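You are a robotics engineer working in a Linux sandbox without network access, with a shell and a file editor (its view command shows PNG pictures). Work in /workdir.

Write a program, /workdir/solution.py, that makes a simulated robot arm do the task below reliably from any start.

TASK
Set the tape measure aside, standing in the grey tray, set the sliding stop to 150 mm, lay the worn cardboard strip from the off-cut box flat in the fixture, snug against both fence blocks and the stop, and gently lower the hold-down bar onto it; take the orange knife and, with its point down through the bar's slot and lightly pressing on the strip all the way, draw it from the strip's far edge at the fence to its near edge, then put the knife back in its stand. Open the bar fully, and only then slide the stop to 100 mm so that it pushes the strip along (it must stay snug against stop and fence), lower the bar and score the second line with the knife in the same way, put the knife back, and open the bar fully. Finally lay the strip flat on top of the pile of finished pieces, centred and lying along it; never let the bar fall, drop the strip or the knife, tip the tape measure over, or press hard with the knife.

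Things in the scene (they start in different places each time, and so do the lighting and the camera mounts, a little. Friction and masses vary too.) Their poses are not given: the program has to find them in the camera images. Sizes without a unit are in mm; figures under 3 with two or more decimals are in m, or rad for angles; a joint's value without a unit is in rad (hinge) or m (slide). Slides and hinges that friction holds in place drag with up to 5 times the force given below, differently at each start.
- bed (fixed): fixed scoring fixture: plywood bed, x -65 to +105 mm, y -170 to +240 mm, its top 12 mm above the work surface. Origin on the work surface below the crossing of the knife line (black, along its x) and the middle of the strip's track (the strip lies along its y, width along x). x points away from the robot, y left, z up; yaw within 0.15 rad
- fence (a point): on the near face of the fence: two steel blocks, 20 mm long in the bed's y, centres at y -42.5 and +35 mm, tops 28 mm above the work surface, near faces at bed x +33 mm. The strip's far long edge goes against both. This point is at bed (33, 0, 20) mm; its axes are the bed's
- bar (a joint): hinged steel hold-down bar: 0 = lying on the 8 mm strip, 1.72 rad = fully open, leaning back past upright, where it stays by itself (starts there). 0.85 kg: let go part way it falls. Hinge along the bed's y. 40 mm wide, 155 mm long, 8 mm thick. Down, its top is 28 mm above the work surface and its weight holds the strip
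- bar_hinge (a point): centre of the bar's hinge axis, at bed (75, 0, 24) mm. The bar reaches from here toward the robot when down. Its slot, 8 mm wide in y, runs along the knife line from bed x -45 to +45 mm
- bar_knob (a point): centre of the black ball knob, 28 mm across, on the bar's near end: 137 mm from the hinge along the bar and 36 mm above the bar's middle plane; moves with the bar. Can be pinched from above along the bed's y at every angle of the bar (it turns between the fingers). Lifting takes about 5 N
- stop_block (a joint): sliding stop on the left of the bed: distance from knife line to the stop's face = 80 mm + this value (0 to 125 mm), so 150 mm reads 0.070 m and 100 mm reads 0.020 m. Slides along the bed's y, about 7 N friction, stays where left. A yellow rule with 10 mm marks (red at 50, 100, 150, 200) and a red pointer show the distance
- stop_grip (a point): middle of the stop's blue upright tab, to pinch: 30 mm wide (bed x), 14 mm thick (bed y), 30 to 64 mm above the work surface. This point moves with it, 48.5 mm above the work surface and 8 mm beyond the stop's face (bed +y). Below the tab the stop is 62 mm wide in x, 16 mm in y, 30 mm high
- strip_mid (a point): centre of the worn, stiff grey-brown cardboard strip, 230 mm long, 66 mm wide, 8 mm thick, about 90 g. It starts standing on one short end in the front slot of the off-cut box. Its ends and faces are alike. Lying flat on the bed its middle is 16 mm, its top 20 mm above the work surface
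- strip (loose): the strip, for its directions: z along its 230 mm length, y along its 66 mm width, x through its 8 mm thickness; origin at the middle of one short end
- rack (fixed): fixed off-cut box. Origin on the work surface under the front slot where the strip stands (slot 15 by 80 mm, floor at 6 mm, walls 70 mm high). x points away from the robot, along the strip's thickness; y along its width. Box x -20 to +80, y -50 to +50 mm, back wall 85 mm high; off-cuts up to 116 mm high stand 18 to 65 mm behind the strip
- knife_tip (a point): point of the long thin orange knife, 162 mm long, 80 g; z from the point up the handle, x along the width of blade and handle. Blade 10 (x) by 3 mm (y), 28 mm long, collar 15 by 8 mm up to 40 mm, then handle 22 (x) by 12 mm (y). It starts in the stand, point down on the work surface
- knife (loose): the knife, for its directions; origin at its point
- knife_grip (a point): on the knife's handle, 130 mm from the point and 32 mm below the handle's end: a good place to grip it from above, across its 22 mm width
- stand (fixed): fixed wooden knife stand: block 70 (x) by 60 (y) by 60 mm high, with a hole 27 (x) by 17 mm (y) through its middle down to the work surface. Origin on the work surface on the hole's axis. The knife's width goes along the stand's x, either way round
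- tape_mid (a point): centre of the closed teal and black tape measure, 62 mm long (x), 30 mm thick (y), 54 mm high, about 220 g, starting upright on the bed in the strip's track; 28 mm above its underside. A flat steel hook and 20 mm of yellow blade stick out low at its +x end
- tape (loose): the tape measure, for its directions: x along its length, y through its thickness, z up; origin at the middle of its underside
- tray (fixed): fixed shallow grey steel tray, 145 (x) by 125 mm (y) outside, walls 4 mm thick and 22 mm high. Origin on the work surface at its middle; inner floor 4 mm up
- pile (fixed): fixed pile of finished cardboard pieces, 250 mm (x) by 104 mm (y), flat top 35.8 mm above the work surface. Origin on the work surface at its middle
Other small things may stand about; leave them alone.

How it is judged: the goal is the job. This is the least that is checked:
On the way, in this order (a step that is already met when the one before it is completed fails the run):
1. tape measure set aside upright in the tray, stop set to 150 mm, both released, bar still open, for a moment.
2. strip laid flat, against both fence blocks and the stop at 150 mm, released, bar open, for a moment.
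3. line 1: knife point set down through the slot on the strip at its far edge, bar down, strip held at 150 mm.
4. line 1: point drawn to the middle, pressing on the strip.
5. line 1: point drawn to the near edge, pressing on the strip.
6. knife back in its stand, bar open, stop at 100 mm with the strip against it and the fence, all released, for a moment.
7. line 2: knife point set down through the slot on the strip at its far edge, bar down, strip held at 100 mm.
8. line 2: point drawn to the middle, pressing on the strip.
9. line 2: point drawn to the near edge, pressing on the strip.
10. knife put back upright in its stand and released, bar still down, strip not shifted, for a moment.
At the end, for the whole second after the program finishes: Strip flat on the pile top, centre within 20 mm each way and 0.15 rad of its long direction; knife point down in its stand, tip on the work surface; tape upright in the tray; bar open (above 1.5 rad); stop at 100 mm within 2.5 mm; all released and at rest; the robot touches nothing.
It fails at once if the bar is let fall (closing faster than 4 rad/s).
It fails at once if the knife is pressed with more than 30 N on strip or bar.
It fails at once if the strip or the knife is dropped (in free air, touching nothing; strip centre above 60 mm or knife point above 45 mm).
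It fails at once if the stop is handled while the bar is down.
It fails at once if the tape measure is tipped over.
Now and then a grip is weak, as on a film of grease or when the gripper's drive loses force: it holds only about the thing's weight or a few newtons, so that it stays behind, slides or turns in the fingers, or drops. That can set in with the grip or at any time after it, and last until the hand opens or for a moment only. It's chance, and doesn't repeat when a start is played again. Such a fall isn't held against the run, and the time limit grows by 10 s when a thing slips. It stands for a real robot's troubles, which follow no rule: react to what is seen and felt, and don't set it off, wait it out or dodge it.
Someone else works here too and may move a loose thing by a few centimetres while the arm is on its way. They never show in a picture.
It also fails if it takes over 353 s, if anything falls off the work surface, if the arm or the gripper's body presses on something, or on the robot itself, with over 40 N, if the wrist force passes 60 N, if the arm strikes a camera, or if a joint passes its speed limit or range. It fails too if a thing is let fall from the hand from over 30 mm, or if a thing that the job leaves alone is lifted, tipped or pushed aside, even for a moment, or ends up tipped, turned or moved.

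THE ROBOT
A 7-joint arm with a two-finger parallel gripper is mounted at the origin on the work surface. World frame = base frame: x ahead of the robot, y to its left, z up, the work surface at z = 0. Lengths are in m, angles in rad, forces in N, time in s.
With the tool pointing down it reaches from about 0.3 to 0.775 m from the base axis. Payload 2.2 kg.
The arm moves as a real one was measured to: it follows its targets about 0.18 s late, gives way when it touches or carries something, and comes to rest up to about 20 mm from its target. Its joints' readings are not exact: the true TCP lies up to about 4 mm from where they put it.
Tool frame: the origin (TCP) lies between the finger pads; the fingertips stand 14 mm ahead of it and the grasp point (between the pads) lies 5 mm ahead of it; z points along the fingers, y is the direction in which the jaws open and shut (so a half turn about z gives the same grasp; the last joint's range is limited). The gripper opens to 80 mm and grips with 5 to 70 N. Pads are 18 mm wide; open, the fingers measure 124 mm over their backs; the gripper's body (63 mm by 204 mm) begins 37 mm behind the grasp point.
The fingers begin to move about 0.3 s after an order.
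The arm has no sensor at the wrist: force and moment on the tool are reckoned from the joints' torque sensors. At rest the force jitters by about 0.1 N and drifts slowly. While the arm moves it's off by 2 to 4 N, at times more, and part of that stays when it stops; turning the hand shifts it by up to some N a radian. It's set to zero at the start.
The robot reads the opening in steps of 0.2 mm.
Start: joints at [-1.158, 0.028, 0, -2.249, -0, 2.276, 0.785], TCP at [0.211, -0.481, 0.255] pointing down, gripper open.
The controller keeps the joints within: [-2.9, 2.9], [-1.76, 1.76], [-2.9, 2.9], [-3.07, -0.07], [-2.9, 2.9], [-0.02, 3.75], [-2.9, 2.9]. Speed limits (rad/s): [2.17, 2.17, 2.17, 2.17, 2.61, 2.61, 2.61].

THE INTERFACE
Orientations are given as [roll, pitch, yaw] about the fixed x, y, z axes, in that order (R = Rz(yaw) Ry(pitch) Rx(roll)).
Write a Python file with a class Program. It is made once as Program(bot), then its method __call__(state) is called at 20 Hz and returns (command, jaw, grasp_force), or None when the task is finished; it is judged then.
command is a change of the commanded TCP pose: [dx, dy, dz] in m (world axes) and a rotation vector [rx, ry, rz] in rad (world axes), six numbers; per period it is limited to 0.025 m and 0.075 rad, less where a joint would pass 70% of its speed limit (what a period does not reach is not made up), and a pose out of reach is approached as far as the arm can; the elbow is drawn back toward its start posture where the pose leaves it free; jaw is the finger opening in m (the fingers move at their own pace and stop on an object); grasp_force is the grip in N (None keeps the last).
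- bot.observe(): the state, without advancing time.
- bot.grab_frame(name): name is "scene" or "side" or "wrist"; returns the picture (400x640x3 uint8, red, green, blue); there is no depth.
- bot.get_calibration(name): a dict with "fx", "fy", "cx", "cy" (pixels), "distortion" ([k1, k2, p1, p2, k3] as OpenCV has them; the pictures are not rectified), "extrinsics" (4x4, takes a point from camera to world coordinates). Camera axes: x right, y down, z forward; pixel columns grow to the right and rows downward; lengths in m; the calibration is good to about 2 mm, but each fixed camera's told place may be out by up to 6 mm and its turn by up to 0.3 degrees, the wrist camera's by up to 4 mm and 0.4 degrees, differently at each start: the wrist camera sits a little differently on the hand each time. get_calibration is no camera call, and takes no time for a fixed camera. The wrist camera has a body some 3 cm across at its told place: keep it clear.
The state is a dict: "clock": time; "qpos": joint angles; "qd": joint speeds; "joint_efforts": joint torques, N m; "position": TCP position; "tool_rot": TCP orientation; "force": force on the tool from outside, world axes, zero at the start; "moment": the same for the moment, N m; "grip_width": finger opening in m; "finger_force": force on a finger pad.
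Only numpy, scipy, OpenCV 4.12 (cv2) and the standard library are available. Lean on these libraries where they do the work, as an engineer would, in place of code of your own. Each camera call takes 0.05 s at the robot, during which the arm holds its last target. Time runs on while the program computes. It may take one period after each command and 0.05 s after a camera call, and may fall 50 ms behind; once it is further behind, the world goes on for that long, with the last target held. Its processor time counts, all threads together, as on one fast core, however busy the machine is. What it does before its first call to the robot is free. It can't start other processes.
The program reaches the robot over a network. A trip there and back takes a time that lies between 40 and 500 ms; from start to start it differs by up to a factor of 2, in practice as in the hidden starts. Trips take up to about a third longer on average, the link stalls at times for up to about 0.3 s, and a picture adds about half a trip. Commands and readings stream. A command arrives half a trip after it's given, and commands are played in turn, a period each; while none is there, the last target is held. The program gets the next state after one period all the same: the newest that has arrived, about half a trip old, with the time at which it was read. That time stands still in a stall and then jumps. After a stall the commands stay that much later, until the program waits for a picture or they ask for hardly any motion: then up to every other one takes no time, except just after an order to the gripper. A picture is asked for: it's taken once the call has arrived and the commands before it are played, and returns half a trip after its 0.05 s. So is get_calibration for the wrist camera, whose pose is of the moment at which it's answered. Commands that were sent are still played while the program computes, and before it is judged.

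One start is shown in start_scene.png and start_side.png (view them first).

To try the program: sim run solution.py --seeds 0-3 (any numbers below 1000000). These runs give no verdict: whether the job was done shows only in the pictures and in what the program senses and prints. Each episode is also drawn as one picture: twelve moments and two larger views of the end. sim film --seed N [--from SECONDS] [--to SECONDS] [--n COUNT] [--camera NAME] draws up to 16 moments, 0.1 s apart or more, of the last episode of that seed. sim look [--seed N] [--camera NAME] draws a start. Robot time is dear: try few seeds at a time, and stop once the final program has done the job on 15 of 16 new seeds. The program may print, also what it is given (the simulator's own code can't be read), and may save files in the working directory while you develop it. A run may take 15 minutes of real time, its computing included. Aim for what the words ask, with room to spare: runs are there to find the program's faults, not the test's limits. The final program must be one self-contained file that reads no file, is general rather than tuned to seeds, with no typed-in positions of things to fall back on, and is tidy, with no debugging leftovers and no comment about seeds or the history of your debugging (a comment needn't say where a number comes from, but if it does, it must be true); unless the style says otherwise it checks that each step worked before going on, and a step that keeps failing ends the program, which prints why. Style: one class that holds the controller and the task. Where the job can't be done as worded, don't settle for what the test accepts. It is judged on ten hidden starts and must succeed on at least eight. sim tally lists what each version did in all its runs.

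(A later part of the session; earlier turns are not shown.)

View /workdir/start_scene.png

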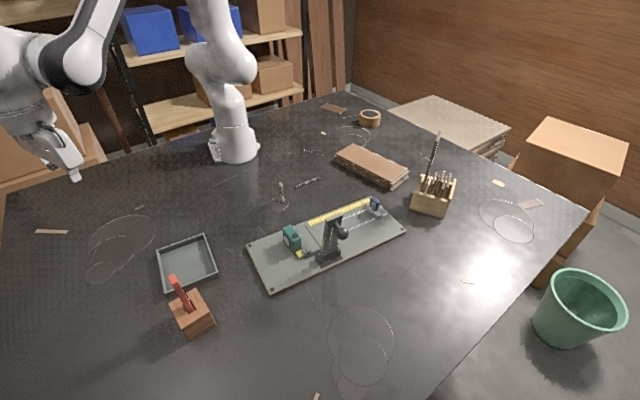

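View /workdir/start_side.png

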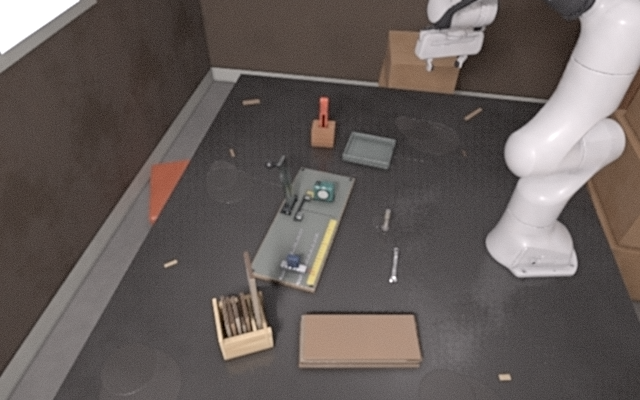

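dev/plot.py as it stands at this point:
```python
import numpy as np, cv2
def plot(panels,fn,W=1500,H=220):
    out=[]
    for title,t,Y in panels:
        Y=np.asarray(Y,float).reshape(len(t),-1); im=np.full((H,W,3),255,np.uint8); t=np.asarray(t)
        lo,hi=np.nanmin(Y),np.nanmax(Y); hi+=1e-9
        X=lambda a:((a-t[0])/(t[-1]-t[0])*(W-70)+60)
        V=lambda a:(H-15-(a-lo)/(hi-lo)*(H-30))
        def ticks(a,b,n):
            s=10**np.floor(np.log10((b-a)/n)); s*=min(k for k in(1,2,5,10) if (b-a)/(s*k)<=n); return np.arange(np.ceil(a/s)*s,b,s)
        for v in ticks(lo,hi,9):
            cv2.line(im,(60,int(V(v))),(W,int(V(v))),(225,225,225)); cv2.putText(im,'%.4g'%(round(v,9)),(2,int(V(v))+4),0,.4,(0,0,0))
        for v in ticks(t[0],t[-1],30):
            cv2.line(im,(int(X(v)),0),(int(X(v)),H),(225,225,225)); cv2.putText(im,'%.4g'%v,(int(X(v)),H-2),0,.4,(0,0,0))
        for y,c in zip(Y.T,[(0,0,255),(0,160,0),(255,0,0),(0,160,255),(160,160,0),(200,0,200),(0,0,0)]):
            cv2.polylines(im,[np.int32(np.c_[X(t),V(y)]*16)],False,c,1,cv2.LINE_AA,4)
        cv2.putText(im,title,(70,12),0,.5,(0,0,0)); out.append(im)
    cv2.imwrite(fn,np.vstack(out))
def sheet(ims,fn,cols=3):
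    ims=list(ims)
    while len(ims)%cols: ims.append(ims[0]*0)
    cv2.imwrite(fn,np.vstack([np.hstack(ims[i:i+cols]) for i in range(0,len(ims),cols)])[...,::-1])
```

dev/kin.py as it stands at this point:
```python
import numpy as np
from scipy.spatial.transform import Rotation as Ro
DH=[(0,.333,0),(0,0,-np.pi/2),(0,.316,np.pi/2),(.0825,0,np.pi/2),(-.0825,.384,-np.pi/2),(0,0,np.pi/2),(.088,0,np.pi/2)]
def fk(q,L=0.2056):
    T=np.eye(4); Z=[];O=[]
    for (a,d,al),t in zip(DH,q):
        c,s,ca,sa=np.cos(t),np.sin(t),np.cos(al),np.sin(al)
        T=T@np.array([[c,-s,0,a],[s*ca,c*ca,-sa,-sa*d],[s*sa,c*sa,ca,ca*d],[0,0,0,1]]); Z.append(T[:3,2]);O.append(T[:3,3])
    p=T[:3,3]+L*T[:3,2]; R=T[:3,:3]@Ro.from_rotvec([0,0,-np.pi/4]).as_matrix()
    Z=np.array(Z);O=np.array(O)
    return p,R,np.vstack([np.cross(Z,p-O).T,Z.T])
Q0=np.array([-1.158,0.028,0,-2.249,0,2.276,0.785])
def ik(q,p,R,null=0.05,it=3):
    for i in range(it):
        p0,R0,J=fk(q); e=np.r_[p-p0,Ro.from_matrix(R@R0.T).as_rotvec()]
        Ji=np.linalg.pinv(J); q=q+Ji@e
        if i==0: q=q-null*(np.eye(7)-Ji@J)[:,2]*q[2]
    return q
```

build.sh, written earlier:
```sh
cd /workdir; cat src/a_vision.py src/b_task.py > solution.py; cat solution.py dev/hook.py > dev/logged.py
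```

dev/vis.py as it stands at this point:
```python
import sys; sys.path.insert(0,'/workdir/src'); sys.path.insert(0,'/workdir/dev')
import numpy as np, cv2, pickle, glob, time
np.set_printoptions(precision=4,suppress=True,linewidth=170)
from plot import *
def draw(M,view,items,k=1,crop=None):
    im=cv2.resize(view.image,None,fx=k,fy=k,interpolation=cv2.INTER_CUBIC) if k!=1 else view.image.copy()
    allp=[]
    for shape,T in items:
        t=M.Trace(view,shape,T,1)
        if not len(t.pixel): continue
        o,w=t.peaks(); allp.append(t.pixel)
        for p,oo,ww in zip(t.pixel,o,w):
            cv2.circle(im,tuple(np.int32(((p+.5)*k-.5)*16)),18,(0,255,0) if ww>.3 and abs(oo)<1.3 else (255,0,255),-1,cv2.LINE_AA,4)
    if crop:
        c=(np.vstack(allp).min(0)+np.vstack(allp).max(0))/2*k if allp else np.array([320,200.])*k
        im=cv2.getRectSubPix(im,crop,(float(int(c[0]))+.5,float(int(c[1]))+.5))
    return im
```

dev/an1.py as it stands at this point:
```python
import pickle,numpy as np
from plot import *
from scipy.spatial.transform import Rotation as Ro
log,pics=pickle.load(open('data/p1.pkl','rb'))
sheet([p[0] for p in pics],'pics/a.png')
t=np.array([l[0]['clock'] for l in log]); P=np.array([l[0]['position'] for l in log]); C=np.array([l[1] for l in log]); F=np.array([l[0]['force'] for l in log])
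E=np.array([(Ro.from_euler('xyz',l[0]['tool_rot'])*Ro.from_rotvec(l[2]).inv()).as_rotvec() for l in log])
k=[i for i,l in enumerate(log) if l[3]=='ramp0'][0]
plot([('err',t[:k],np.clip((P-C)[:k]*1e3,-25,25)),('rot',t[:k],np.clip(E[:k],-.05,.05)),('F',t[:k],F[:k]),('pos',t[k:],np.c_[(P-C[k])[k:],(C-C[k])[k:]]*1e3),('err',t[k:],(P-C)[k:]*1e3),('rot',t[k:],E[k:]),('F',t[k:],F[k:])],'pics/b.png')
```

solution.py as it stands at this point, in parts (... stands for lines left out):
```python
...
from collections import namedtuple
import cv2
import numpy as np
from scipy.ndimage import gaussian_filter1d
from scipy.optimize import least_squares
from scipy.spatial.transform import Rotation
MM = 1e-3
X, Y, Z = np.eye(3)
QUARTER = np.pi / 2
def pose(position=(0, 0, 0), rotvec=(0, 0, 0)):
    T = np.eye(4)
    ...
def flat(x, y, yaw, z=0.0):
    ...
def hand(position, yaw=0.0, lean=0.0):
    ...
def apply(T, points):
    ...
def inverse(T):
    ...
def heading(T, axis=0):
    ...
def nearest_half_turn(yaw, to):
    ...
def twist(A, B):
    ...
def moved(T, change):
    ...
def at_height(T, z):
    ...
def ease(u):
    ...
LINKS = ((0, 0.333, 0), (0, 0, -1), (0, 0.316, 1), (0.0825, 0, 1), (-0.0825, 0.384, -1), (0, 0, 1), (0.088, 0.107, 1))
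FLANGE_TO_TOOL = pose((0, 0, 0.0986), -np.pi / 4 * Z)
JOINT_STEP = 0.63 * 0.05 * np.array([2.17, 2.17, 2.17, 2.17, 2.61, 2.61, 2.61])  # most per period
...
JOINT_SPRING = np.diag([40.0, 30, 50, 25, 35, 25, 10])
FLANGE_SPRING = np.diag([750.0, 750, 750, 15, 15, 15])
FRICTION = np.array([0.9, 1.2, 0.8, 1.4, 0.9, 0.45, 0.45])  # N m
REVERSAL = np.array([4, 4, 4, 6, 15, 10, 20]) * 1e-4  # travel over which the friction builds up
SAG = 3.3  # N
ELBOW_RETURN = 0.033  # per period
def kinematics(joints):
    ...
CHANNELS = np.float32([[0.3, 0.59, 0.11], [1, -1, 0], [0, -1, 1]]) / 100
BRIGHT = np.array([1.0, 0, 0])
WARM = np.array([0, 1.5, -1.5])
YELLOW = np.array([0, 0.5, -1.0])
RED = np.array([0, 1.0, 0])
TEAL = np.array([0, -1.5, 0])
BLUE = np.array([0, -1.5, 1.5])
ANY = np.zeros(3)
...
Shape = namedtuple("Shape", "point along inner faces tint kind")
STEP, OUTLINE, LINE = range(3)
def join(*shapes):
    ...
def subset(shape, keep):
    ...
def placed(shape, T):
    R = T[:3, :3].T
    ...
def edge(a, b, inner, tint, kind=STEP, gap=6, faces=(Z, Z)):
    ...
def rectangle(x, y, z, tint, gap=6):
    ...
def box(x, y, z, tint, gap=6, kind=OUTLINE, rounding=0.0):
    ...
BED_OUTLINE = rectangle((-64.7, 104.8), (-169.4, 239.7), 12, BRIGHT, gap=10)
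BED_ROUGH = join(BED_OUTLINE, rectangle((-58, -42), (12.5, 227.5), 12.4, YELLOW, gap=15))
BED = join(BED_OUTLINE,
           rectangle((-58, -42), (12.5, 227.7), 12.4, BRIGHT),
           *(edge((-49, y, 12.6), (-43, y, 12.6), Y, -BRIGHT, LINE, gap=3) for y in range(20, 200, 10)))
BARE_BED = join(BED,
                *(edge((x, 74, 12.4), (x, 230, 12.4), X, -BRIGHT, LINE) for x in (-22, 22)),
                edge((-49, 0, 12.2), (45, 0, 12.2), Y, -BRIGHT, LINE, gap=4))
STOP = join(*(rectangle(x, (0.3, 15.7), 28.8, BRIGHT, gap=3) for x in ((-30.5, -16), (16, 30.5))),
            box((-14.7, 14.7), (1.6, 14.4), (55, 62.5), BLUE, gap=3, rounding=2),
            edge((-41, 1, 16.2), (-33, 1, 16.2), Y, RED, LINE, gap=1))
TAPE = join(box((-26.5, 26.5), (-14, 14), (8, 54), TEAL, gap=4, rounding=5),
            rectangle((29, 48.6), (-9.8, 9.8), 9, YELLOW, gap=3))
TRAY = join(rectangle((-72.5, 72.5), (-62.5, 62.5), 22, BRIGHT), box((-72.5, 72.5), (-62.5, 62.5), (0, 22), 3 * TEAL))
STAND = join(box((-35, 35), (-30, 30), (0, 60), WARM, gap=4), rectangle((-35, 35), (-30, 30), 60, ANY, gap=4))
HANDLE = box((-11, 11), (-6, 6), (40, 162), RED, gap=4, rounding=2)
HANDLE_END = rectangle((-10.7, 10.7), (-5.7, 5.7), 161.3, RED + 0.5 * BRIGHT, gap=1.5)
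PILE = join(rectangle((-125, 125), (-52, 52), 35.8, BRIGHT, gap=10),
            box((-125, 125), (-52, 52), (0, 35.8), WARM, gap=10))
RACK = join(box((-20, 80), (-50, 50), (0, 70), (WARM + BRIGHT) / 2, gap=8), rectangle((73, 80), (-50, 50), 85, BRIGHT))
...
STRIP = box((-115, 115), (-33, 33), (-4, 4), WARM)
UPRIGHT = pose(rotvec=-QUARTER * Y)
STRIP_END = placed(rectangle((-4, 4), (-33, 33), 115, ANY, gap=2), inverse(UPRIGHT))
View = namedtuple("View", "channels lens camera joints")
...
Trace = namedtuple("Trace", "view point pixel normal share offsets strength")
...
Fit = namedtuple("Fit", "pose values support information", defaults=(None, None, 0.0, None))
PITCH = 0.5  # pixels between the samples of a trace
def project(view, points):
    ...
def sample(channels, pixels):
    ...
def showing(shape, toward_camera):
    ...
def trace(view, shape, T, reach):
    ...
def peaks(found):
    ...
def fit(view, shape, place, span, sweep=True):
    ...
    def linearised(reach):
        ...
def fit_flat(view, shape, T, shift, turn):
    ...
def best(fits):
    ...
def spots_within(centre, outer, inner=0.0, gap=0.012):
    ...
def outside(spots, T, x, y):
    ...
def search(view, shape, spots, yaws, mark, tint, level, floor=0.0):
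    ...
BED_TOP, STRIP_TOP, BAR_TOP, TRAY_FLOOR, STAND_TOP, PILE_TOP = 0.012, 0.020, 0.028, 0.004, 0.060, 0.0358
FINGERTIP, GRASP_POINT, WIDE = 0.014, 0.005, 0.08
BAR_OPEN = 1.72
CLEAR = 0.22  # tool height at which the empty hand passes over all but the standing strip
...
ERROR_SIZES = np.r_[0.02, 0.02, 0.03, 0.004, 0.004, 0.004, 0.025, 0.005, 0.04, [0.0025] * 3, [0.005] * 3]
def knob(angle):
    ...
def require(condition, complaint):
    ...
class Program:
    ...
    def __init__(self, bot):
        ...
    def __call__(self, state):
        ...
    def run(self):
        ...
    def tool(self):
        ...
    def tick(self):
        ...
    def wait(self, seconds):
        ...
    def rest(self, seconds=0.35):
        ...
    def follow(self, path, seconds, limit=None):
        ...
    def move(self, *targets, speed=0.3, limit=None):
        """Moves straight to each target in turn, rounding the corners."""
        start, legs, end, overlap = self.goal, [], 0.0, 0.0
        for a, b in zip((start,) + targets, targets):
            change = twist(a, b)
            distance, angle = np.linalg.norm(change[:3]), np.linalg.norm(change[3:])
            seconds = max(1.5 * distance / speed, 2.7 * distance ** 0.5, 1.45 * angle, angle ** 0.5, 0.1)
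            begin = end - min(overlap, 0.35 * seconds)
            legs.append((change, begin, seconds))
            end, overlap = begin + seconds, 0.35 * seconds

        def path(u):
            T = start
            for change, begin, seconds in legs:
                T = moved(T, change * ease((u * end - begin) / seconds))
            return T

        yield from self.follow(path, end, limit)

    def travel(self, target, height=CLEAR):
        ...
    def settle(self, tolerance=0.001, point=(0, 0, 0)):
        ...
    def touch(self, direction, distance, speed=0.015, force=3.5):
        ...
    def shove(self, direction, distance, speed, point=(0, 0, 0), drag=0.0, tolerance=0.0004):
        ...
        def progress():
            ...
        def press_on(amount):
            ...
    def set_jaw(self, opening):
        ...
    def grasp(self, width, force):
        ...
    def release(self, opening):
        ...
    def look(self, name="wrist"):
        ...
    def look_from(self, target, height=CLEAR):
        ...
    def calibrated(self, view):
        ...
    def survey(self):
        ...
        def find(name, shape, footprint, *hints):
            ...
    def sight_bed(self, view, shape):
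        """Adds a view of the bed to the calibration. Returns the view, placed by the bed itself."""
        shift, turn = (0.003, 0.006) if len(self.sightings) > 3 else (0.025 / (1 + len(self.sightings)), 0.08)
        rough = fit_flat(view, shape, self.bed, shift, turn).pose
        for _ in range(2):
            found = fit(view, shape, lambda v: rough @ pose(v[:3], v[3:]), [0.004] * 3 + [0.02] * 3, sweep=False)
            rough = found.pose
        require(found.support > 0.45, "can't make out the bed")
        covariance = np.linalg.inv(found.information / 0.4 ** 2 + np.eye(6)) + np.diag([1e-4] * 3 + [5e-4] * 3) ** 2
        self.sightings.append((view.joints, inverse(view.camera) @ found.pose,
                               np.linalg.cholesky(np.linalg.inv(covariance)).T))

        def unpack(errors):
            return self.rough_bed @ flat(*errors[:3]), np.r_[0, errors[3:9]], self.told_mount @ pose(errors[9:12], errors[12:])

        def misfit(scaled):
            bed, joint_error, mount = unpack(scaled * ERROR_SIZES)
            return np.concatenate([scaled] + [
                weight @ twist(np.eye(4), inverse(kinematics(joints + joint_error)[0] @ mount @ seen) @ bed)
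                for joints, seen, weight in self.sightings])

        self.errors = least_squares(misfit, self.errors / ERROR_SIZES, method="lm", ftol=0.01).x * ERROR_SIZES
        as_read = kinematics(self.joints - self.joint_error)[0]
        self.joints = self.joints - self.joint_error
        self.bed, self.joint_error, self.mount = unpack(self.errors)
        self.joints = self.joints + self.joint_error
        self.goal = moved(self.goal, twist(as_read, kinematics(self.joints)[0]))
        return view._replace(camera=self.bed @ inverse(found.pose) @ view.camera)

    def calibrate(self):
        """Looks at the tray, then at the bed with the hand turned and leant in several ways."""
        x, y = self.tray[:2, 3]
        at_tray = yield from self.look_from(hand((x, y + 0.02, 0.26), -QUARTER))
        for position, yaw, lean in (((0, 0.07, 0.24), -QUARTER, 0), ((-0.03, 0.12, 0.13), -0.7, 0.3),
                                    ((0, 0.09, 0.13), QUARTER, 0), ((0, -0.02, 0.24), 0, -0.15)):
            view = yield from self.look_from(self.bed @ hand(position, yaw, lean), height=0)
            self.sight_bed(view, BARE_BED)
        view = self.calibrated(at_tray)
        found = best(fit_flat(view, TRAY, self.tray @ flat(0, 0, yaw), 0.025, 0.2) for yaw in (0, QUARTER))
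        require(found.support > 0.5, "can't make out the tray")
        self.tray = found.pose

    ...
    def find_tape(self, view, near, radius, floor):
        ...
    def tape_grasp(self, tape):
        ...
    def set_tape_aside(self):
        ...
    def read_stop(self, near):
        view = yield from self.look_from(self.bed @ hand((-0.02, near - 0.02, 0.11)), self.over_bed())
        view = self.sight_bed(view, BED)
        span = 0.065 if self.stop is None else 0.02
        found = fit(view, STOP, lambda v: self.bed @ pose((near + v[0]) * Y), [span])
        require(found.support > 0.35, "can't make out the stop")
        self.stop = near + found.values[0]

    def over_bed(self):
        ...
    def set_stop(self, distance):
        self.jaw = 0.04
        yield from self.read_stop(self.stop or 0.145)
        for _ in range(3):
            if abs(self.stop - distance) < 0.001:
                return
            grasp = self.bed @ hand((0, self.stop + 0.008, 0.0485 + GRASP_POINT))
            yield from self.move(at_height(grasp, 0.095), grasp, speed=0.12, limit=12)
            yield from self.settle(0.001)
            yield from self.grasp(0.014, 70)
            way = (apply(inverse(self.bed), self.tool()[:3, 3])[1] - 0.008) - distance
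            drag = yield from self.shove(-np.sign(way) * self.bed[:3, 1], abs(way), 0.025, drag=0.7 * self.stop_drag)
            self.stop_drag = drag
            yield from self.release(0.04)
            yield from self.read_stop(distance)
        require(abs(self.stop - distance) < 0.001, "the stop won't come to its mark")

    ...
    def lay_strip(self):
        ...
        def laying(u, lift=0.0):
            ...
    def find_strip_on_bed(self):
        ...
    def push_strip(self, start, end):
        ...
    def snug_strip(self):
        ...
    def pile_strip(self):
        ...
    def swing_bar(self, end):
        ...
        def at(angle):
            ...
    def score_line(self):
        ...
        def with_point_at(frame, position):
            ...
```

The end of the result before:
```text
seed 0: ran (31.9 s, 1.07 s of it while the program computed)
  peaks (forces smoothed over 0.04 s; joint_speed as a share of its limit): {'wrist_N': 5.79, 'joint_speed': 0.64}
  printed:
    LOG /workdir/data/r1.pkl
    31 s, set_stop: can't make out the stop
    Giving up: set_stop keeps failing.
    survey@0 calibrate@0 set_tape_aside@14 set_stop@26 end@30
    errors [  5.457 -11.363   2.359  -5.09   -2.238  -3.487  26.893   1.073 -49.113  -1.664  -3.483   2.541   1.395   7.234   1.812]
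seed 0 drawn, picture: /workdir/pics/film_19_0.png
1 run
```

```bash
cd /workdir; cat > dev/rec.py <<'E'
import sys; sys.path.insert(0,'/workdir'); sys.path.insert(0,'/workdir/dev')
import numpy as np, cv2, pickle, time
import solution as S
from solution import *
from plot import *
np.set_printoptions(precision=3,suppress=True,linewidth=180)
def load(n):
    f=open('/workdir/data/r%s.pkl'%n,'rb'); R={'view':[],'fit':[],'tick':[],'end':[]}
    while 1:
        try: x=pickle.load(f)
        except Exception: return R
        R[x[0]].append(x[1:])
def mkview(v): return View(cv2.transform(v[1].astype(np.float32),CHANNELS),v[2],v[3],v[4])
def overlay(im,view,items,k=1):
    im=cv2.resize(im,None,fx=k,fy=k,interpolation=cv2.INTER_CUBIC) if k!=1 else im.copy()
    for cam,shape,T in items:
        t=trace(view if cam is None else view._replace(camera=cam),shape,T,1)
        if not t: continue
        o,w=peaks(t)
        for p,oo,ww in zip(t.pixel,o,w):
            cv2.circle(im,tuple(np.int32(((p+.5)*k-.5)*16)),16,(0,255,0) if ww>.25 and abs(oo)<1.5 else (255,0,255),-1,cv2.LINE_AA,4)
    return im
def show(R,i,k=1,raw=False):
    v=R['view'][i]; bestf={}
    for f in R['fit']:
        if f[0]==i:
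            key=len(f[2][0])
            if key not in bestf or f[5]>=bestf[key][5]: bestf[key]=f
    im=overlay(v[1],mkview(v),[] if raw else [(f[1],Shape(*f[2]),f[3]) for f in bestf.values()],k)
    cv2.putText(im,'%d t%.0f %s %s'%(i,v[5],v[8],[round(float(f[5]),2) for f in bestf.values()]),(4,14),0,.5,(255,255,0),1,cv2.LINE_AA)
    return im
def motion(R,t0,t1,fn='pics/b.png',point=(0,0,0)):
    T=[x for x in R['tick'] if t0<=x[0]['clock']<=t1]; t=[x[0]['clock'] for x in T]
    tool=[kinematics(x[0]['qpos']+x[5])[0] for x in T]; B=inverse(T[-1][6])
    P=np.array([apply(B@a,point) for a in tool])*1e3; G=np.array([apply(B@x[1],point) for x in T])*1e3; E=np.array([twist(x[1],a)[3:] for a,x in zip(tool,T)])*1e3
    plot([(n+' (bed) actual, goal',t,np.c_[P[:,i],G[:,i]]) for i,n in enumerate('xyz')]+[('err',t,np.clip(P-G,-8,8)),('rot err',t,np.clip(E,-50,50)),('force',t,[x[0]['force']-T[0][0]['force'] for x in T]),('effort',t,[x[3][:3] for x in T]),('width, finger force',t,[(x[0]['grip_width']*1e3,x[0]['finger_force']) for x in T])],fn,H=170)
if __name__=='__main__':
    R=load(sys.argv[1])
    if sys.argv[2]=='m': motion(R,float(sys.argv[3]),float(sys.argv[4]),point=(0,0,float(sys.argv[5]) if len(sys.argv)>5 else 0))
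    elif sys.argv[2]=='l':
        for v in R['view']: print(v[0],round(v[5],1),v[8])
    else:
        ids=eval('np.r_[%s]'%sys.argv[2]); ids=[i for i in ids if i<len(R['view'])]
        k=float(sys.argv[3]) if len(sys.argv)>3 else 1
        sheet([show(R,i,k) for i in ids],'pics/a.png',min(len(ids),max(1,int(3/k))))
E
python3 dev/rec.py 1 0:12; python3 dev/rec.py 1 m 14 31
```

View /workdir/pics/a.png

View /workdir/pics/b.png

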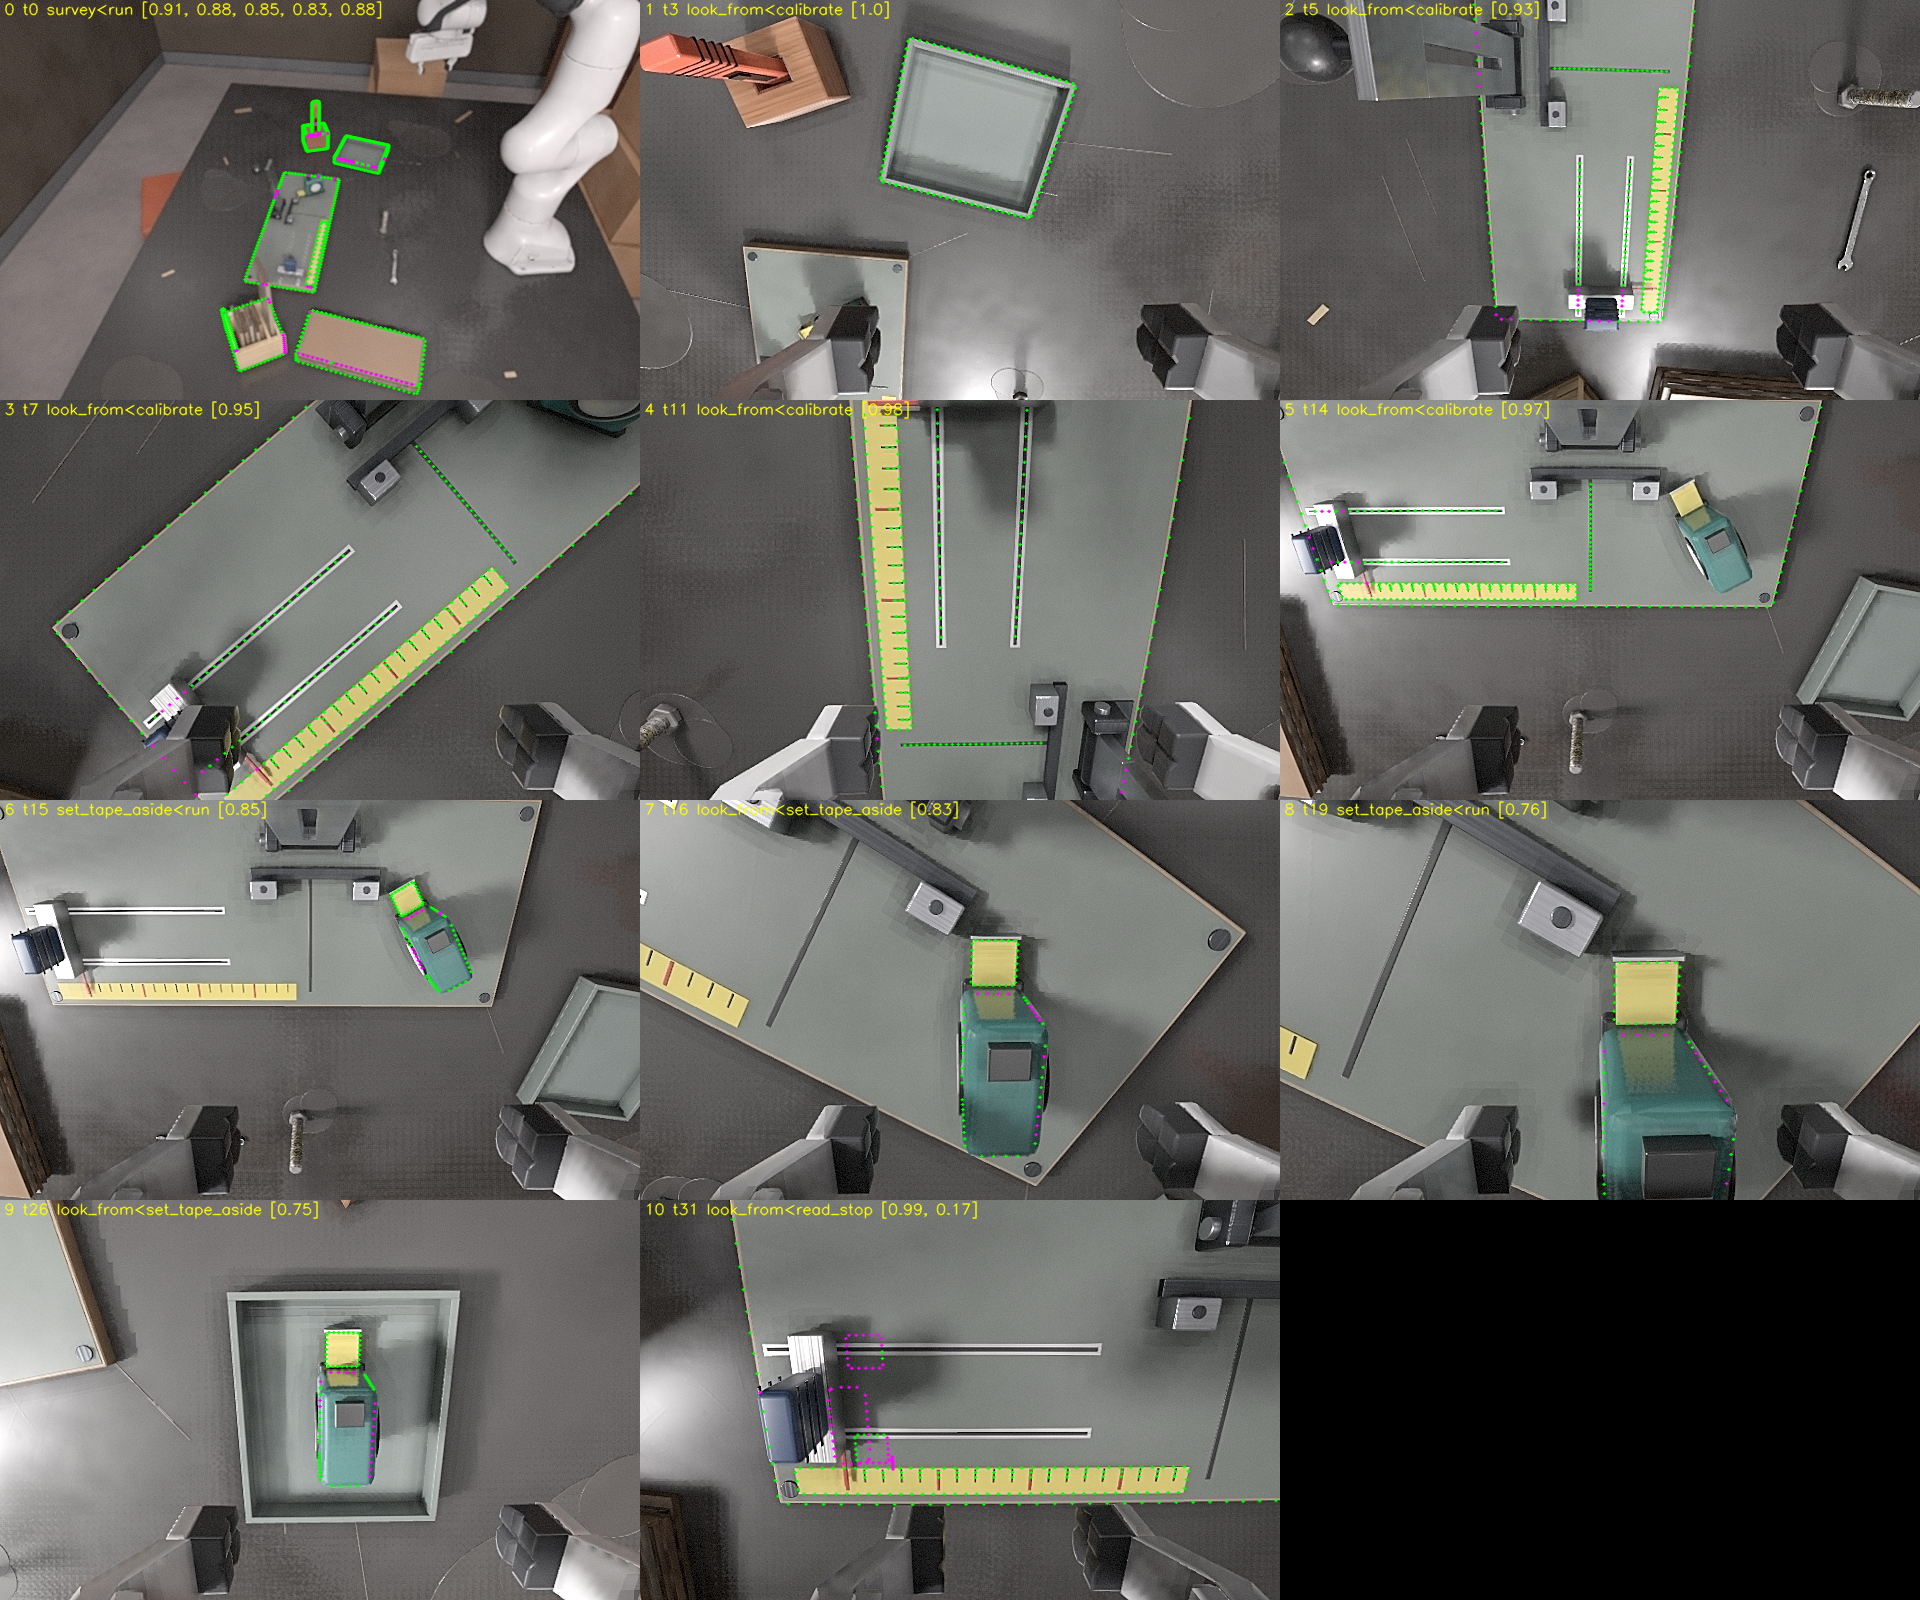

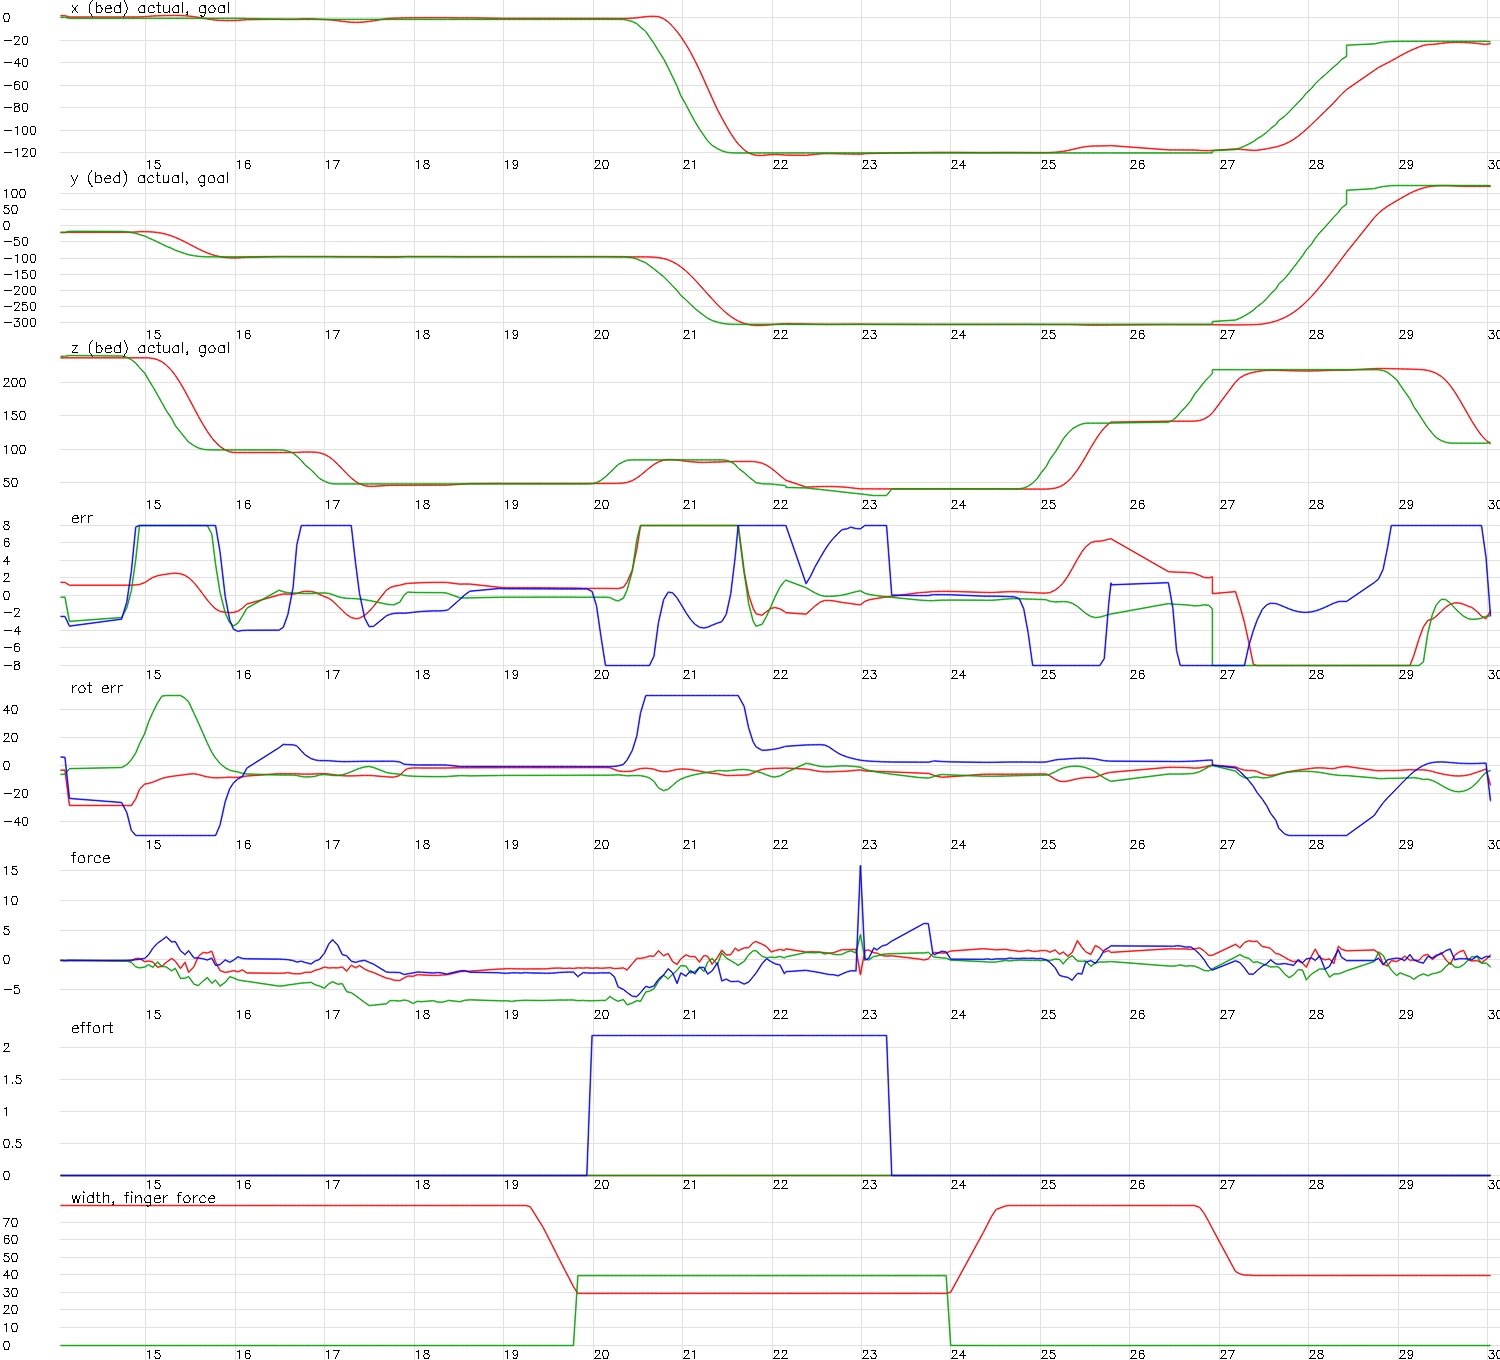

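```bash
cd /workdir; cat > dev/cal.py <<'E'
from rec import *
from kin import ik
R=load(sys.argv[1]); errors,sight,rough,told=R['end'][0]
def unpack(e): return rough@flat(*e[:3]),np.r_[0,e[3:9]],told@pose(e[9:12],e[12:])
def misfit(s,sight):
    bed,je,m=unpack(s*ERROR_SIZES)
    return np.concatenate([s]+[w@twist(np.eye(4),inverse(kinematics(j+je)[0]@m@seen)@bed) for j,seen,w in sight])
bed=unpack(errors)[0]
def qfor(T):
    q=np.array([0,.3,0,-2.2,0,2.5,.78])
    return ik(q,T[:3,3],T[:3,:3],0,12)
tests=[qfor(bed@hand(p,y)) for p,y in(((0,-.07,.027),QUARTER),((0,0,.155),QUARTER),((0,.15,.05),0))]
def out(s):
    b,je,m=unpack(s*ERROR_SIZES); return np.concatenate([apply(inverse(b)@kinematics(q+je)[0],(0,0,z)) for q,z in zip(tests,(0,.135,0))])*1e3
for n in range(1,len(sight)+1):
    r=least_squares(misfit,np.zeros(15),args=(sight[:n],),method='lm'); C=np.linalg.inv(r.jac.T@r.jac)
    G=np.array([(out(r.x+d*1e-3)-out(r.x))/1e-3 for d in np.eye(15)]).T
    print(n,round(r.cost,1),np.round(r.x*ERROR_SIZES*1e3,1)); print('    ',np.round(out(r.x),1),'sd',np.round(np.sqrt(np.diag(G@C@G.T)),2))
print(np.round(misfit(r.x,sight)[15:].reshape(-1,6),1))
print([np.round(np.sqrt(np.diag(np.linalg.inv(w.T@w)))*1e3,2) for j,s,w in sight])
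E
python3 dev/cal.py 1; python3 - <<'E'
import sys; sys.path.insert(0,'/workdir/dev')
from rec import *
R=load(1); last=None
for x in R['tick']:
    if last is None or (x[5]!=last).any(): print(x[0]['clock'],x[5]*1e3,heading(x[6]) if x[6] is not None else 0); last=x[5]
E
```

```text
1 1.0 [  2.2  -7.7 -15.3   1.7   0.5  -1.4  20.2  -1.4 -26.2   0.   -0.    0.5  -1.1   1.5   0. ]
     [  3.  -73.   25.5   1.3  -0.4  18.5  -1.  146.6  48.4] sd [4.53 2.61 1.54 3.31 2.6  1.56 3.14 2.56 1.59]
2 8.6 [  7.2  -7.9   5.1  -1.9   1.9  -0.1  35.7  -4.7 -54.8  -3.7  -2.6   1.3   8.4   2.4   0.7]
     [ -2.2 -72.3  27.6  -3.    2.5  20.7  -2.2 148.1  50.6] sd [1.51 0.56 1.22 1.3  0.67 1.16 0.83 0.38 1.25]
3 18.9 [  6.2 -10.6   1.4  -2.3  -0.9  -0.1  24.6   0.4 -45.2  -1.9  -3.4   2.3   1.3   8.4   2.3]
     [  0.  -71.5  28.3  -0.1   1.9  21.3  -0.1 149.2  51.3] sd [1.2  0.23 0.56 0.65 0.15 0.49 0.31 0.21 0.55]
4 25.2 [  5.2 -10.4   5.   -5.6  -0.5  -4.3  26.6   1.  -49.9  -1.9  -3.4   2.4   1.5   7.8   2.1]
     [ -0.3 -71.2  28.8  -0.3   2.2  21.5   0.3 149.   51.9] sd [0.41 0.2  0.35 0.17 0.11 0.31 0.15 0.16 0.35]
5 43.5 [  5.5 -11.4   2.4  -5.1  -2.2  -3.5  26.9   1.1 -49.1  -1.7  -3.5   2.5   1.4   7.2   1.8]
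     [ -0.3 -71.4  28.7  -0.4   2.1  21.4   0.1 149.   51.8] sd [0.29 0.17 0.33 0.13 0.09 0.29 0.12 0.12 0.33]
[[ 0.6 -1.9  1.3 -0.1 -0.2  2.3]
 [-0.3  1.7  0.8 -0.6 -1.6 -4.3]
 [ 1.1  0.7  1.2 -0.9 -1.4  0.8]
 [-0.2  1.4  0.7 -0.3  1.5  1.6]
 [-1.2 -1.8 -4.4 -0.2  0.8  1. ]]
[array([0.12, 0.11, 0.24, 1.42, 2.29, 0.68]), array([0.11, 0.11, 0.16, 1.12, 1.39, 0.62]), array([0.11, 0.11, 0.13, 0.93, 1.12, 0.61]), array([0.12, 0.11, 0.14, 0.84, 1.63, 0.7 ]), array([0.14, 0.12, 0.18, 1.3 , 1.82, 0.96])]
0.0417 [0. 0. 0. 0. 0. 0. 0.] 0
5.15 [  0.      1.722   0.48   -1.389  20.229  -1.412 -26.178] -0.07139296174417188
7.125 [  0.     -1.869   1.898  -0.13   35.729  -4.7   -54.764] -0.051038064332703574
11.1083 [  0.     -2.335  -0.872  -0.069  24.619   0.373 -45.229] -0.054747179546517824
14.1417 [  0.     -5.636  -0.474  -4.271  26.617   1.041 -49.869] -0.051170700223899405
30.025 [  0.     -5.09   -2.238  -3.487  26.893   1.073 -49.113] -0.0537806604991036
```

```bash
cd /workdir; python3 - <<'E'
import sys; sys.path.insert(0,'/workdir/dev')
from rec import *
log,pics=pickle.load(open('data/p1.pkl','rb'))
for i in range(len(log)):
    st=log[i][0]
    if 66.4<st['clock']<69 and i%8==0:
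      print(round(st['force'][2],1),[round(kinematics(st['qpos']+np.array(o)*1e-3)[0][2,3]*1e3,2) for o in([0]*7,[0,-2,1.4,-2.4,24.9,-2.8,-42.9],[0,-5.09,-2.238,-3.487,26.893,1.073,-49.113],[0,-2.3,-.9,-.1,24.6,.4,-45])])
E
python3 - <<'E'
s=open('/workdir/src/b_task.py').read()
s=s.replace('''        as_read = kinematics(self.joints - self.joint_error)[0]
        self.joints = self.joints - self.joint_error
        self.bed, self.joint_error, self.mount = unpack(self.errors)
        self.joints = self.joints + self.joint_error
        self.goal = moved(self.goal, twist(as_read, kinematics(self.joints)[0]))
''','''        before, readings = kinematics(self.joints)[0], self.joints - self.joint_error
        self.bed, self.joint_error, self.mount = unpack(self.errors)
        self.joints = readings + self.joint_error
        self.goal = moved(self.goal, twist(before, kinematics(self.joints)[0]))
''')
s=s.replace('''        span = 0.065 if self.stop is None else 0.02
        found = fit(view, STOP, lambda v: self.bed @ pose((near + v[0]) * Y), [span])
        require(found.support > 0.35, "can't make out the stop")
        self.stop = near + found.values[0]
''','''        self.find_stop(view)

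    def find_stop(self, view):
        found = best(fit(view, STOP, lambda v, y=y: self.bed @ pose((y + v[0]) * Y), [0.015]) for y in np.arange(0.09, 0.21, 0.022))
        require(found.support > 0.35, "can't make out the stop")
        self.stop = (inverse(self.bed) @ found.pose)[1, 3]
        print("stop", self.stop, found.support)
''').replace("self.read_stop(self.stop or 0.145)","self.read_stop(self.stop)").replace('''            self.sight_bed(view, BARE_BED)
        view = self.calibrated''','''            view = self.sight_bed(view, BARE_BED)
        self.find_stop(view)
        view = self.calibrated''').replace("((0, -0.02, 0.24), 0, -0.15)","((0, 0.02, 0.24), 0, -0.15)")
s=s.replace("max(1.5 * distance / speed, 2.7 * distance ** 0.5,","max(1.5 * distance / speed, 3.3 * distance ** 0.5,")
open('/workdir/src/b_task.py','w').write(s)
E
sh dev/build.sh; sim run dev/logged.py --seeds 0
```

```text
1.9 [np.float64(26.83), np.float64(26.92), np.float64(28.54), np.float64(28.03)]
4.9 [np.float64(25.5), np.float64(25.59), np.float64(27.21), np.float64(26.69)]
8.2 [np.float64(25.43), np.float64(25.52), np.float64(27.14), np.float64(26.62)]
11.8 [np.float64(25.37), np.float64(25.46), np.float64(27.08), np.float64(26.56)]
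15.5 [np.float64(25.31), np.float64(25.4), np.float64(27.02), np.float64(26.5)]
19.2 [np.float64(25.25), np.float64(25.34), np.float64(26.96), np.float64(26.45)]
21.3 [np.float64(25.22), np.float64(25.31), np.float64(26.93), np.float64(26.41)]
seed 0: ran (75.77 s, 1.35 s of it while the program computed)
  peaks (forces smoothed over 0.04 s; joint_speed as a share of its limit): {'wrist_N': 12.37, 'joint_speed': 0.64}
  printed:
    LOG /workdir/data/r2.pkl
    stop 0.1982507735439839 0.791236132949774
    stop 0.1983953423464186 0.6494635798920378
    stop 0.15116713494228873 0.6492508606221541
    stop 0.15135430641524017 0.6638214707938314
    stop 0.15137834172212375 0.6492784173474707
    74 s, set_stop: the stop won't come to its mark
    Giving up: set_stop keeps failing.
    survey@0 calibrate@0 set_tape_aside@15 set_stop@27 end@74
    errors [  5.066 -10.65    3.979  -5.043  -0.773  -3.903  26.155   0.709 -48.768  -1.597  -3.561   2.28    0.789   7.023   1.722]
seed 0 drawn, picture: /workdir/pics/film_20_0.png
1 run
```

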